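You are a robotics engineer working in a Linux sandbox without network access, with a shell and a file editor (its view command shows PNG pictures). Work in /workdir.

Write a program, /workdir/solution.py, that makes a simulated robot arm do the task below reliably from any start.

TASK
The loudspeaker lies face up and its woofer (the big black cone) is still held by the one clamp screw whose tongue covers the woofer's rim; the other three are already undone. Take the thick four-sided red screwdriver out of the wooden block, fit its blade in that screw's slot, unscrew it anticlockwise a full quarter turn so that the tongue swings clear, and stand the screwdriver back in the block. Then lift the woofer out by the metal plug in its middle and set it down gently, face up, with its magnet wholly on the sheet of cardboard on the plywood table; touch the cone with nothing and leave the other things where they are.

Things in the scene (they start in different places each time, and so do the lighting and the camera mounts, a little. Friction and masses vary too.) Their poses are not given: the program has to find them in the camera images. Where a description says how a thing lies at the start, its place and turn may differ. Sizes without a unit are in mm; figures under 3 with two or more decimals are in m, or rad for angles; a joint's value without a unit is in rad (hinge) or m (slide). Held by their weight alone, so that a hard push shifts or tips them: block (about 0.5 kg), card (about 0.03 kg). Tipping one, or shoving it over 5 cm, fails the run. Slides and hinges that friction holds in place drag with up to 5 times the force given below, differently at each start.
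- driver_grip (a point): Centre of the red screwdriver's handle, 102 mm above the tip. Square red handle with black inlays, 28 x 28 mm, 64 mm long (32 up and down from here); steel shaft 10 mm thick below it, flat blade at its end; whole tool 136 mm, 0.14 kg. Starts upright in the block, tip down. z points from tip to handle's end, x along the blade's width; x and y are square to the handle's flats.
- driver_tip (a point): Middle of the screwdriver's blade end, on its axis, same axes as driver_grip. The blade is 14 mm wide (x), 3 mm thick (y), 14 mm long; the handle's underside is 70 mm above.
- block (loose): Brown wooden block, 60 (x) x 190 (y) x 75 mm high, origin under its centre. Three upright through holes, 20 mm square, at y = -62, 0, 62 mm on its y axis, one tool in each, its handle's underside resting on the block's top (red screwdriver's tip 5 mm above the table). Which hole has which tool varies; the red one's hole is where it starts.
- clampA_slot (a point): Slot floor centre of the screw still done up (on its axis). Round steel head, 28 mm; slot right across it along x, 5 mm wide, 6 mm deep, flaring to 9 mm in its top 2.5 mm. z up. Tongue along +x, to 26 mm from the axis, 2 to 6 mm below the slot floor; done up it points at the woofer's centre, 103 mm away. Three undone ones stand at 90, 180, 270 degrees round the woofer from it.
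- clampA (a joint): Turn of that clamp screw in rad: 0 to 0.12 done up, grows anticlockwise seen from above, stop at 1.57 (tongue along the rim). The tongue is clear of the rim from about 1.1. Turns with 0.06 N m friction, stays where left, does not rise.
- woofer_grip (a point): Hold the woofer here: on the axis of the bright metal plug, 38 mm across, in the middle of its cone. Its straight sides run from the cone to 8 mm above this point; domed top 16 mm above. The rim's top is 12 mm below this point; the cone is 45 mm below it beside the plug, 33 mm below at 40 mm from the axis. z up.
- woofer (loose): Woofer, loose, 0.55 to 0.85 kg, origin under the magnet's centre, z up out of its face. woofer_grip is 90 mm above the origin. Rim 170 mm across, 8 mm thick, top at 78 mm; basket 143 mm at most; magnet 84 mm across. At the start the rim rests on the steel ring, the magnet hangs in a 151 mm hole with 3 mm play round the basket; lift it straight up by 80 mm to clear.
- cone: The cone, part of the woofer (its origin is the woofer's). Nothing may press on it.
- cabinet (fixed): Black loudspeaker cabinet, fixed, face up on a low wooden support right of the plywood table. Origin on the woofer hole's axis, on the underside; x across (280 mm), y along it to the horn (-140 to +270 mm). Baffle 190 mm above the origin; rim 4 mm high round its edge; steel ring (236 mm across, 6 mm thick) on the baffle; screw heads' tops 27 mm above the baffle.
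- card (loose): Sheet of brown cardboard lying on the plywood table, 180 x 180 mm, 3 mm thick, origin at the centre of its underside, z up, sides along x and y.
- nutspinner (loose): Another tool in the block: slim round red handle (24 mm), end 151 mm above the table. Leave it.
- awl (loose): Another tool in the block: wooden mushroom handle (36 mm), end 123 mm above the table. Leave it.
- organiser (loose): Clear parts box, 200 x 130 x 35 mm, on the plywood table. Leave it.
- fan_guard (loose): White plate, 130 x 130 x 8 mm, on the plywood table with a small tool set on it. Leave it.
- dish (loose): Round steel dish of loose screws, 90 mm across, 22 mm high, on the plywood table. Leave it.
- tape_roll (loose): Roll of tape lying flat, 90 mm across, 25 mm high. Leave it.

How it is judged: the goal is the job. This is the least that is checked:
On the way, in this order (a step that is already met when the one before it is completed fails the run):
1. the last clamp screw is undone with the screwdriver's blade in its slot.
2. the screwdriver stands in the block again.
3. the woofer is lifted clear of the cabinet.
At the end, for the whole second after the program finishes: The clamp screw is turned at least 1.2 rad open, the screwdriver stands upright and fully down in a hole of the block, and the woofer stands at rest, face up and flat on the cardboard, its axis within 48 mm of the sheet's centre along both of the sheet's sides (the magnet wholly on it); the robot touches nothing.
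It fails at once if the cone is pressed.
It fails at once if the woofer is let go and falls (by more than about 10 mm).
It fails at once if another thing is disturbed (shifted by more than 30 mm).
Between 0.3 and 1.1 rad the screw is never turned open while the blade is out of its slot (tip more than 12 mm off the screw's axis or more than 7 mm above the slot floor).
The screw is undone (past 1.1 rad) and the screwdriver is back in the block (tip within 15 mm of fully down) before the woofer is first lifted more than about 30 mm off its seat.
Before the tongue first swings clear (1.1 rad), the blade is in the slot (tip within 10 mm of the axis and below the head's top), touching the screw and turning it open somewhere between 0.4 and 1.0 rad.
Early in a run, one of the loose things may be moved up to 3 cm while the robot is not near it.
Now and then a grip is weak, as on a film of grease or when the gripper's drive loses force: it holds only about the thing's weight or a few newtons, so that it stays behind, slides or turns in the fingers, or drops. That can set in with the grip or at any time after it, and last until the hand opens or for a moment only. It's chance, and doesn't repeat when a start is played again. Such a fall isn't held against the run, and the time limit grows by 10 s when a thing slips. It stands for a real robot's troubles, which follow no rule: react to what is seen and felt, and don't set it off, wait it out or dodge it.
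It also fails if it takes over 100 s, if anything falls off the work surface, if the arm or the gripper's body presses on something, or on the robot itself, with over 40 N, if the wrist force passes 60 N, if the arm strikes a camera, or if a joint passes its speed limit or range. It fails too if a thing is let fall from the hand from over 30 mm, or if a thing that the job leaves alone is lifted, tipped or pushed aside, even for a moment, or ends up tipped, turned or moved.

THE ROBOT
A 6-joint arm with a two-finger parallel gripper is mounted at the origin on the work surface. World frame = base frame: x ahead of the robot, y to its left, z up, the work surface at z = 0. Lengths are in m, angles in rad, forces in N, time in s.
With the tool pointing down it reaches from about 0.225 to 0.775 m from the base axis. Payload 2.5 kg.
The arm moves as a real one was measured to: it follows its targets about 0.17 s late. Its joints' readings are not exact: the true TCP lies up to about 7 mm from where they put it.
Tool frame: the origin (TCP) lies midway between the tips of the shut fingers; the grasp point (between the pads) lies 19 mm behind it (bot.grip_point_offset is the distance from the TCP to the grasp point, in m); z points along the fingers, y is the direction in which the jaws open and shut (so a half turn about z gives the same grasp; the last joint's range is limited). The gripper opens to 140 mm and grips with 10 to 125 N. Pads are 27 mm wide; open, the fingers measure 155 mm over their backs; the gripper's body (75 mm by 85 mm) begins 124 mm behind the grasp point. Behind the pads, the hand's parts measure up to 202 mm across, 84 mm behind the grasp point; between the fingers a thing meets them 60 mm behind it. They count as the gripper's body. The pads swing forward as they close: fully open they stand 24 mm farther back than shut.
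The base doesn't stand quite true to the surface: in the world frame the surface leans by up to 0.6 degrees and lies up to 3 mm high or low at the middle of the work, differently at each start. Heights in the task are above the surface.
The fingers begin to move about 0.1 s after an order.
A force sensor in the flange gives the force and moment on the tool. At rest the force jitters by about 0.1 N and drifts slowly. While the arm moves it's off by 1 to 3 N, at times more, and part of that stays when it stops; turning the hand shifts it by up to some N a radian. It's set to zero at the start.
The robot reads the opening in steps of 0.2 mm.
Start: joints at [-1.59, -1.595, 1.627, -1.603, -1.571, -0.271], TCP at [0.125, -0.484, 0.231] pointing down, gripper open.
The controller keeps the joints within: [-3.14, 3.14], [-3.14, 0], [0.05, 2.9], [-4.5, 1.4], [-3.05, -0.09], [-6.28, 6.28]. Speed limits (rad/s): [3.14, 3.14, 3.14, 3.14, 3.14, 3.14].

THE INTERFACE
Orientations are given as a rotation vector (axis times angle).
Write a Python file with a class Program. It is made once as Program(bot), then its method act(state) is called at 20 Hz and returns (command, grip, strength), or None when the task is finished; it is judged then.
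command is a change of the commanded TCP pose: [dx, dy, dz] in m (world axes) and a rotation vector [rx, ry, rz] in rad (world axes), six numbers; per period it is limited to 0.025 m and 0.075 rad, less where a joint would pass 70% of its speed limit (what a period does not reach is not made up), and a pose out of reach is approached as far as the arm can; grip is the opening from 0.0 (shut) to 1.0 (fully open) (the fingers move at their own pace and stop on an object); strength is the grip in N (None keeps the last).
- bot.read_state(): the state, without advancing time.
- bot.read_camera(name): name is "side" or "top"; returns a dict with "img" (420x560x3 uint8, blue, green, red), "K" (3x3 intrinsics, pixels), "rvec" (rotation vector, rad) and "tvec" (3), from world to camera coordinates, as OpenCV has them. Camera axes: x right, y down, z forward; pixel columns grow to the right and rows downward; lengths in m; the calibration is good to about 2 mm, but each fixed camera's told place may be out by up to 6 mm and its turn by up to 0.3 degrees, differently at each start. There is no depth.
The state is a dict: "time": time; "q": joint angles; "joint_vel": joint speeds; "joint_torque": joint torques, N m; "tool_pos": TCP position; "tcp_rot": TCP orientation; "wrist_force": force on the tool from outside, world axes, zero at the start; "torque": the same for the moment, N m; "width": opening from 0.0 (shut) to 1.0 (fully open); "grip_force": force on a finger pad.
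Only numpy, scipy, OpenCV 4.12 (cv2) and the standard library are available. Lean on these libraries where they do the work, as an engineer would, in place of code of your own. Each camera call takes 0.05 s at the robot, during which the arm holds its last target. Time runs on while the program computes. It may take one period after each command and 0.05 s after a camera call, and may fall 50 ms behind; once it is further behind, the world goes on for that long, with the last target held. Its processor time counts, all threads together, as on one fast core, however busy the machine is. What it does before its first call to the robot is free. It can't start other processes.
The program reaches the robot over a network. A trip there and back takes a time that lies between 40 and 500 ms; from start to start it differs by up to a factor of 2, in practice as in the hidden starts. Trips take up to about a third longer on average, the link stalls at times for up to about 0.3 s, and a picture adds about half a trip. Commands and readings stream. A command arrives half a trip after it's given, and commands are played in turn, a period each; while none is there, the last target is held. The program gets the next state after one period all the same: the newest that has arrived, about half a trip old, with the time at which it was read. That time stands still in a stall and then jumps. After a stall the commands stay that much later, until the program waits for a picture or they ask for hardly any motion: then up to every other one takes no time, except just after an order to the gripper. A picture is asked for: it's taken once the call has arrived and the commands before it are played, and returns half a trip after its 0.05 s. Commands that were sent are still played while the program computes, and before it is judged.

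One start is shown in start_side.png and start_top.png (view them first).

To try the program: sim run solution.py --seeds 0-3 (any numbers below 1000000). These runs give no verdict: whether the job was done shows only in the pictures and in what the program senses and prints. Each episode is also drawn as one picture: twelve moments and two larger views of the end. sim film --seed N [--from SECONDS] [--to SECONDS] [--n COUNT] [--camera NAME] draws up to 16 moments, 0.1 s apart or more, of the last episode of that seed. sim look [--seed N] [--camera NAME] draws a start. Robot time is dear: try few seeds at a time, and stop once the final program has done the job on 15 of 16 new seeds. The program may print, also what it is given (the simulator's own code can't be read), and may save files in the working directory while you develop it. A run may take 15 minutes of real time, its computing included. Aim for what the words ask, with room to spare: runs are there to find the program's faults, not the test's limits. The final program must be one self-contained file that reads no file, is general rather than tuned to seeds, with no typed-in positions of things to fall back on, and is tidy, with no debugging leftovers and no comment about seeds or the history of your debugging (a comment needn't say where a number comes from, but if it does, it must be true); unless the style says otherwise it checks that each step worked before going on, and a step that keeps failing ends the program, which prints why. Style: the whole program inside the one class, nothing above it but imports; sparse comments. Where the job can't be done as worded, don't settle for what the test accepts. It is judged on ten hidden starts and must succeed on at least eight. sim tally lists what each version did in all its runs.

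View /workdir/start_side.png

View /workdir/start_top.png

```bash
cd /workdir; ls -la; sim --help; sim run --help; sim look --help; sim film --help; nproc; python3 -c "import numpy, scipy, cv2; print(numpy.__version__, scipy.__version__, cv2.__version__)"
```

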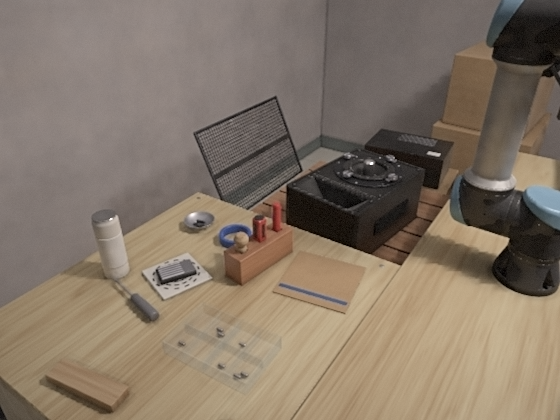

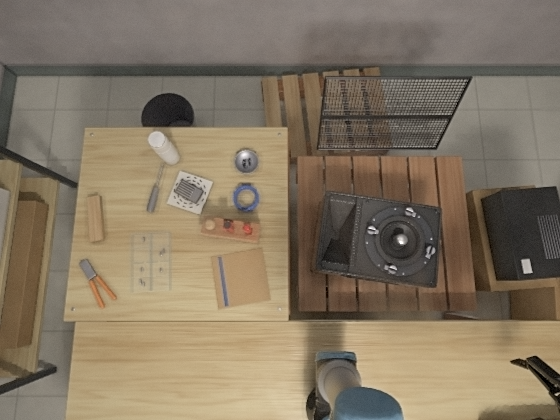

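```text
total 636
drwxr-xr-x  3 agent agent   4096 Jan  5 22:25 .
drwxr-xr-x 23 root  root    4096 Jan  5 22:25 ..
drwxr-xr-x  2 agent agent   4096 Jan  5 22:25 pics
-rw-r--r--  1 agent agent 310910 Jan  1  1970 start_side.png
-rw-r--r--  1 agent agent 325301 Jan  1  1970 start_top.png
usage: sim [-h] {run,look,film,tally} ...

positional arguments:
  {run,look,film,tally}

options:
  -h, --help            show this help message and exit
usage: sim run [-h] [--seeds SEEDS] [--film] program

positional arguments:
  program

options:
  -h, --help     show this help message and exit
  --seeds SEEDS
  --film
usage: sim look [-h] [--seed SEED] [--camera CAMERA]

options:
  -h, --help       show this help message and exit
  --seed SEED
  --camera CAMERA
usage: sim film [-h] [--seed SEED] [--from START] [--to STOP] [--n N]
                [--camera CAMERA]

options:
  -h, --help       show this help message and exit
  --seed SEED
  --from START
  --to STOP
  --n N
  --camera CAMERA
4
2.3.5 1.16.1 4.12.0
```

```bash
cd /workdir; sim look --seed 1; sim look --seed 2 --camera top; ls -la pics; sim tally
```

```text
picture: /workdir/pics/look_1.png
picture: /workdir/pics/look_2.png
total 644
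drwxr-xr-x 2 agent agent   4096 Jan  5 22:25 .
drwxr-xr-x 3 agent agent   4096 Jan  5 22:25 ..
-rw-r--r-- 1 agent agent 311835 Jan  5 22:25 look_1.png
-rw-r--r-- 1 agent agent 334340 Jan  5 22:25 look_2.png
no runs yet
```

```bash
cd /workdir; mkdir -p data; cat > cap.py <<'E'
import numpy as np, pickle, time, os
class Program:
    def __init__(s, bot):
        s.bot=bot
    def act(s, st):
        d={'state':st}
        print(st, s.bot.grip_point_offset)
        for n in ('top','side'):
            d[n]=[]
            for i in range(2):
                d[n].append(s.bot.read_camera(n)); print(s.bot.read_state()['time'])
            print({k:v for k,v in d[n][0].items() if k!='img'})
        pickle.dump(d,open('/workdir/data/cap_%.5f.pkl'%abs(d['top'][0]['tvec'][0]),'wb'))
        return None
E
time sim run cap.py --seeds 0-7; ls -la data pics
```

```text
seed 0: ran (2.65 s)
  peaks (forces smoothed over 0.04 s; joint_speed as a share of its limit): {'wrist_N': 0.03, 'joint_speed': 0.0}
  printed:
    {'time': 0.0, 'q': array([-1.590312, -1.5945  ,  1.627212, -1.6035  , -1.5708  , -0.27132 ]), 'joint_vel': array([ 5.19334482e-04, -7.18247402e-04, -1.87702782e-03, -4.71029351e-04,
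           -1.99483291e-03,  4.97513563e-05]), 'joint_torque': array([-5.98945752e-02, -2.25088537e+01, -2.36924885e+01, -2.64988128e+00,
            1.39982900e-03,  8.61692609e-03]), 'tool_pos': array([ 0.12457284, -0.48423748,  0.23119296]), 'tcp_rot': array([-2.48280072e+00,  1.92490956e+00,  1.24389580e-05]), 'wrist_force': array([0., 0., 0.]), 'torque': array([-5.09248747e-05, -7.16529256e-04,  4.33435999e-04]), 'grip_force': 0.0, 'width': 1.0003499999999999} 0.0188
    0.2417
    0.5917
    {'K': array([[356.19969093,   0.        , 281.21996453],
           [  0.        , 356.19969093, 212.28875848],
           [  0.        ,   0.        ,   1.        ]]), 'rvec': array([ 2.11185392, -2.12814215,  0.1987129 ]), 'tvec': array([0.13551201, 0.62528395, 1.12431918])}
    0.9
    1.2417
    {'K': array([[455.02371773,   0.        , 279.01531193],
           [  0.        , 455.02371773, 209.87500447],
           [  0.        ,   0.        ,   1.        ]]), 'rvec': array([ 0.73575972, -2.43234525,  1.34525632]), 'tvec': array([0.60361829, 0.14312168, 1.13617458])}
seed 1: ran (2.65 s)
  peaks (forces smoothed over 0.04 s; joint_speed as a share of its limit): {'wrist_N': 0.02, 'joint_speed': 0.0}
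  printed:
    {'time': 0.0, 'q': array([-1.5903  , -1.5945  ,  1.6272  , -1.603512, -1.5708  , -0.271296]), 'joint_vel': array([-3.01689331e-04,  2.42813485e-04, -1.62160033e-03, -8.40169674e-05,
            1.80544958e-03,  1.74377033e-03]), 'joint_torque': array([ 2.27932447e-01, -2.28072535e+01, -2.36637790e+01, -2.63423624e+00,
            4.02534823e-02,  2.01416138e-02]), 'tool_pos': array([ 0.12457848, -0.48424439,  0.23120006]), 'tcp_rot': array([ 2.48278104e+00, -1.92491816e+00,  1.00745372e-05]), 'wrist_force': array([0., 0., 0.]), 'torque': array([0.00830498, 0.00553634, 0.00312941]), 'grip_force': 0.0, 'width': 1.0003499999999999} 0.0188
    0.25
    0.55
    {'K': array([[356.19969093,   0.        , 281.21996453],
           [  0.        , 356.19969093, 212.28875848],
           [  0.        ,   0.        ,   1.        ]]), 'rvec': array([ 2.09916056, -2.14209923,  0.19930681]), 'tvec': array([0.15876439, 0.61920915, 1.14618967])}
    0.8667
    1.2167
    {'K': array([[455.02371773,   0.        , 279.01531193],
           [  0.        , 455.02371773, 209.87500447],
           [  0.        ,   0.        ,   1.        ]]), 'rvec': array([ 0.68863553, -2.44529807,  1.33173634]), 'tvec': array([0.6129093 , 0.11781299, 1.15875749])}
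seed 2: ran (2.25 s)
  peaks (forces smoothed over 0.04 s; joint_speed as a share of its limit): {'wrist_N': 0.02, 'joint_speed': 0.0}
  printed:
    {'time': 0.0, 'q': array([-1.590288, -1.594488,  1.627212, -1.6035  , -1.570812, -0.271284]), 'joint_vel': array([-0.00070658, -0.00091508,  0.00100484,  0.00076492,  0.00067388,
           -0.00127159]), 'joint_torque': array([-1.26385627e-01, -2.24964206e+01, -2.36975500e+01, -2.65303636e+00,
           -3.69661635e-04, -1.56627807e-02]), 'tool_pos': array([ 0.12458032, -0.48423523,  0.23118718]), 'tcp_rot': array([-2.48278722e+00,  1.92492295e+00,  3.88151590e-05]), 'wrist_force': array([0., 0., 0.]), 'torque': array([-0.00012749,  0.00120653,  0.00090984]), 'grip_force': 0.0, 'width': 1.0003499999999999} 0.0188
    0.2333
    0.45
    {'K': array([[356.19969093,   0.        , 281.21996453],
           [  0.        , 356.19969093, 212.28875848],
           [  0.        ,   0.        ,   1.        ]]), 'rvec': array([ 2.14361497, -2.10913849,  0.22777636]), 'tvec': array([0.12359756, 0.63105795, 1.14748065])}
    0.6833
    0.8917
    {'K': array([[455.02371773,   0.        , 279.01531193],
           [  0.        , 455.02371773, 209.87500447],
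           [  0.        ,   0.        ,   1.        ]]), 'rvec': array([ 0.72120836, -2.43664433,  1.32667472]), 'tvec': array([0.61578367, 0.1427213 , 1.16691879])}
seed 3: ran (2.24 s)
  peaks (forces smoothed over 0.04 s; joint_speed as a share of its limit): {'wrist_N': 0.02, 'joint_speed': 0.0}
  printed:
    {'time': 0.0, 'q': array([-1.590288, -1.5945  ,  1.6272  , -1.6035  , -1.570776, -0.271296]), 'joint_vel': array([-6.52549415e-04,  1.00042627e-03, -2.85861935e-05,  1.07920751e-03,
           -4.06772197e-04, -1.00693862e-03]), 'joint_torque': array([-2.71288171e-01, -2.26940836e+01, -2.36907997e+01, -2.62093119e+00,
           -6.04387660e-03, -3.11279528e-03]), 'tool_pos': array([ 0.12459263, -0.48423893,  0.23119886]), 'tcp_rot': array([-2.48279700e+00,  1.92490668e+00, -2.90559046e-05]), 'wrist_force': array([0., 0., 0.]), 'torque': array([-0.00653805,  0.00102404,  0.00498412]), 'grip_force': 0.0, 'width': 1.0003499999999999} 0.0188
    0.175
    0.3917
    {'K': array([[356.19969093,   0.        , 281.21996453],
           [  0.        , 356.19969093, 212.28875848],
           [  0.        ,   0.        ,   1.        ]]), 'rvec': array([ 2.14868903, -2.10094142,  0.17631793]), 'tvec': array([0.1423619 , 0.61081643, 1.15272193])}
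    0.6583
    0.8833
    {'K': array([[455.02371773,   0.        , 279.01531193],
           [  0.        , 455.02371773, 209.87500447],
           [  0.        ,   0.        ,   1.        ]]), 'rvec': array([ 0.70283557, -2.40837747,  1.37921728]), 'tvec': array([0.59138521, 0.14084322, 1.15882087])}
seed 4: ran (2.44 s)
  peaks (forces smoothed over 0.04 s; joint_speed as a share of its limit): {'wrist_N': 0.03, 'joint_speed': 0.0}
  printed:
    {'time': 0.0, 'q': array([-1.5903  , -1.594488,  1.627212, -1.603488, -1.5708  , -0.271296]), 'joint_vel': array([-4.71742714e-05,  5.75389222e-04, -1.23680448e-03, -3.12721479e-04,
           -1.25777733e-03,  3.24965798e-04]), 'joint_torque': array([ 1.83197507e-01, -2.28933144e+01, -2.36775411e+01, -2.62704290e+00,
           -5.66175909e-03, -1.18927881e-02]), 'tool_pos': array([ 0.12457871, -0.48423268,  0.23118598]), 'tcp_rot': array([-2.48277395e+00,  1.92491266e+00,  3.49525257e-05]), 'wrist_force': array([0., 0., 0.]), 'torque': array([ 0.0011598 , -0.00216921,  0.01015084]), 'grip_force': 0.0, 'width': 1.0003499999999999} 0.0188
    0.2167
    0.525
    {'K': array([[356.19969093,   0.        , 281.21996453],
           [  0.        , 356.19969093, 212.28875848],
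           [  0.        ,   0.        ,   1.        ]]), 'rvec': array([ 2.21052982, -2.0211374 ,  0.20151483]), 'tvec': array([0.09270823, 0.63618245, 1.14854474])}
    0.7833
    1.0667
    {'K': array([[455.02371773,   0.        , 279.01531193],
           [  0.        , 455.02371773, 209.87500447],
           [  0.        ,   0.        ,   1.        ]]), 'rvec': array([ 0.70122209, -2.46985162,  1.33373672]), 'tvec': array([0.58857553, 0.1397157 , 1.15454095])}
seed 5: ran (2.92 s)
  peaks (forces smoothed over 0.04 s; joint_speed as a share of its limit): {'wrist_N': 0.02, 'joint_speed': 0.0}
  printed:
    {'time': 0.0, 'q': array([-1.590288, -1.5945  ,  1.6272  , -1.603512, -1.570788, -0.27132 ]), 'joint_vel': array([ 0.00081205,  0.00201092, -0.00074332, -0.00181233,  0.00095527,
           -0.00032156]), 'joint_torque': array([-1.11292833e-01, -2.24836275e+01, -2.37285038e+01, -2.63780756e+00,
           -2.18615028e-02,  1.00908966e-02]), 'tool_pos': array([ 0.12458842, -0.48424298,  0.23120006]), 'tcp_rot': array([ 2.48282136e+00, -1.92487786e+00,  2.51936196e-05]), 'wrist_force': array([0., 0., 0.]), 'torque': array([-0.00976908, -0.00343589, -0.00083344]), 'grip_force': 0.0, 'width': 1.0003499999999999} 0.0188
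    0.4167
    0.8
    {'K': array([[356.19969093,   0.        , 281.21996453],
           [  0.        , 356.19969093, 212.28875848],
           [  0.        ,   0.        ,   1.        ]]), 'rvec': array([ 2.11071601, -2.1434932 ,  0.2075609 ]), 'tvec': array([0.1444609 , 0.61424986, 1.13831578])}
    1.15
    1.5
    {'K': array([[455.02371773,   0.        , 279.01531193],
           [  0.        , 455.02371773, 209.87500447],
           [  0.        ,   0.        ,   1.        ]]), 'rvec': array([ 0.67585273, -2.42550748,  1.33221391]), 'tvec': array([0.60485071, 0.12992593, 1.15724423])}
seed 6: ran (2.64 s)
  peaks (forces smoothed over 0.04 s; joint_speed as a share of its limit): {'wrist_N': 0.03, 'joint_speed': 0.0}
  printed:
    {'time': 0.0, 'q': array([-1.590312, -1.594512,  1.6272  , -1.6035  , -1.570812, -0.271284]), 'joint_vel': array([-9.18263863e-04,  1.65404297e-03,  5.80326629e-04, -1.39624351e-03,
           -8.32770772e-05,  8.18656068e-05]), 'joint_torque': array([ 1.49569185e-01, -2.27463168e+01, -2.36837826e+01, -2.61350122e+00,
            3.70644297e-02,  9.69914808e-03]), 'tool_pos': array([ 0.12456864, -0.48424086,  0.23120464]), 'tcp_rot': array([ 2.48275228e+00, -1.92494356e+00, -5.04454794e-06]), 'wrist_force': array([0., 0., 0.]), 'torque': array([ 0.0012083 , -0.00653762,  0.00450793]), 'grip_force': 0.0, 'width': 1.0003499999999999} 0.0188
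    0.175
    0.5417
    {'K': array([[356.19969093,   0.        , 281.21996453],
           [  0.        , 356.19969093, 212.28875848],
           [  0.        ,   0.        ,   1.        ]]), 'rvec': array([ 2.14743048, -2.12015379,  0.18108797]), 'tvec': array([0.12082198, 0.6336904 , 1.14877181])}
    0.8417
    1.2583
    {'K': array([[455.02371773,   0.        , 279.01531193],
           [  0.        , 455.02371773, 209.87500447],
           [  0.        ,   0.        ,   1.        ]]), 'rvec': array([ 0.73095085, -2.43724028,  1.37041216]), 'tvec': array([0.58850322, 0.1690774 , 1.15236556])}
seed 7: ran (2.78 s)
  peaks (forces smoothed over 0.04 s; joint_speed as a share of its limit): {'wrist_N': 0.02, 'joint_speed': 0.0}
  printed:
    {'time': 0.0, 'q': array([-1.590312, -1.594488,  1.6272  , -1.603524, -1.570788, -0.271308]), 'joint_vel': array([-0.00072061,  0.00013618,  0.0006751 , -0.00023634,  0.0014507 ,
           -0.00129002]), 'joint_torque': array([-2.19098719e-01, -2.24376601e+01, -2.37191626e+01, -2.60550626e+00,
           -2.26705043e-02, -3.02104283e-02]), 'tool_pos': array([ 0.1245767 , -0.48425091,  0.23119548]), 'tcp_rot': array([ 2.48278671e+00, -1.92492255e+00,  2.51935480e-05]), 'wrist_force': array([0., 0., 0.]), 'torque': array([ 0.00770409, -0.00268532, -0.00711322]), 'grip_force': 0.0, 'width': 1.0003499999999999} 0.0188
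    0.2917
    0.65
    {'K': array([[356.19969093,   0.        , 281.21996453],
           [  0.        , 356.19969093, 212.28875848],
           [  0.        ,   0.        ,   1.        ]]), 'rvec': array([ 2.13144242, -2.07346004,  0.19679814]), 'tvec': array([0.13651485, 0.62337515, 1.11859463])}
    1.0167
    1.275
    {'K': array([[455.02371773,   0.        , 279.01531193],
           [  0.        , 455.02371773, 209.87500447],
           [  0.        ,   0.        ,   1.        ]]), 'rvec': array([ 0.68952274, -2.44248692,  1.29343419]), 'tvec': array([0.60324364, 0.10187542, 1.14644936])}
8 run
data:
total 22088
drwxr-xr-x 2 agent agent    4096 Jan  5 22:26 .
drwxr-xr-x 4 agent agent    4096 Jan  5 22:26 ..
-rw-r--r-- 1 agent agent 2824275 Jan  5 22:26 cap_0.09271.pkl
-rw-r--r-- 1 agent agent 2824275 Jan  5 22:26 cap_0.12082.pkl
-rw-r--r-- 1 agent agent 2824275 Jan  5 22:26 cap_0.12360.pkl
-rw-r--r-- 1 agent agent 2824275 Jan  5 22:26 cap_0.13551.pkl
-rw-r--r-- 1 agent agent 2824275 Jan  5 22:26 cap_0.13651.pkl
-rw-r--r-- 1 agent agent 2824275 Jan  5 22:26 cap_0.14236.pkl
-rw-r--r-- 1 agent agent 2824275 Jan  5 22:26 cap_0.14446.pkl
-rw-r--r-- 1 agent agent 2824275 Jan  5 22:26 cap_0.15876.pkl

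pics:
total 644
drwxr-xr-x 2 agent agent   4096 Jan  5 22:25 .
drwxr-xr-x 4 agent agent   4096 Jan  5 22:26 ..
-rw-r--r-- 1 agent agent 311835 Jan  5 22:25 look_1.png
-rw-r--r-- 1 agent agent 334340 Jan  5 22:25 look_2.png

real	0m15.707s
user	0m0.040s
sys	0m0.004s
```

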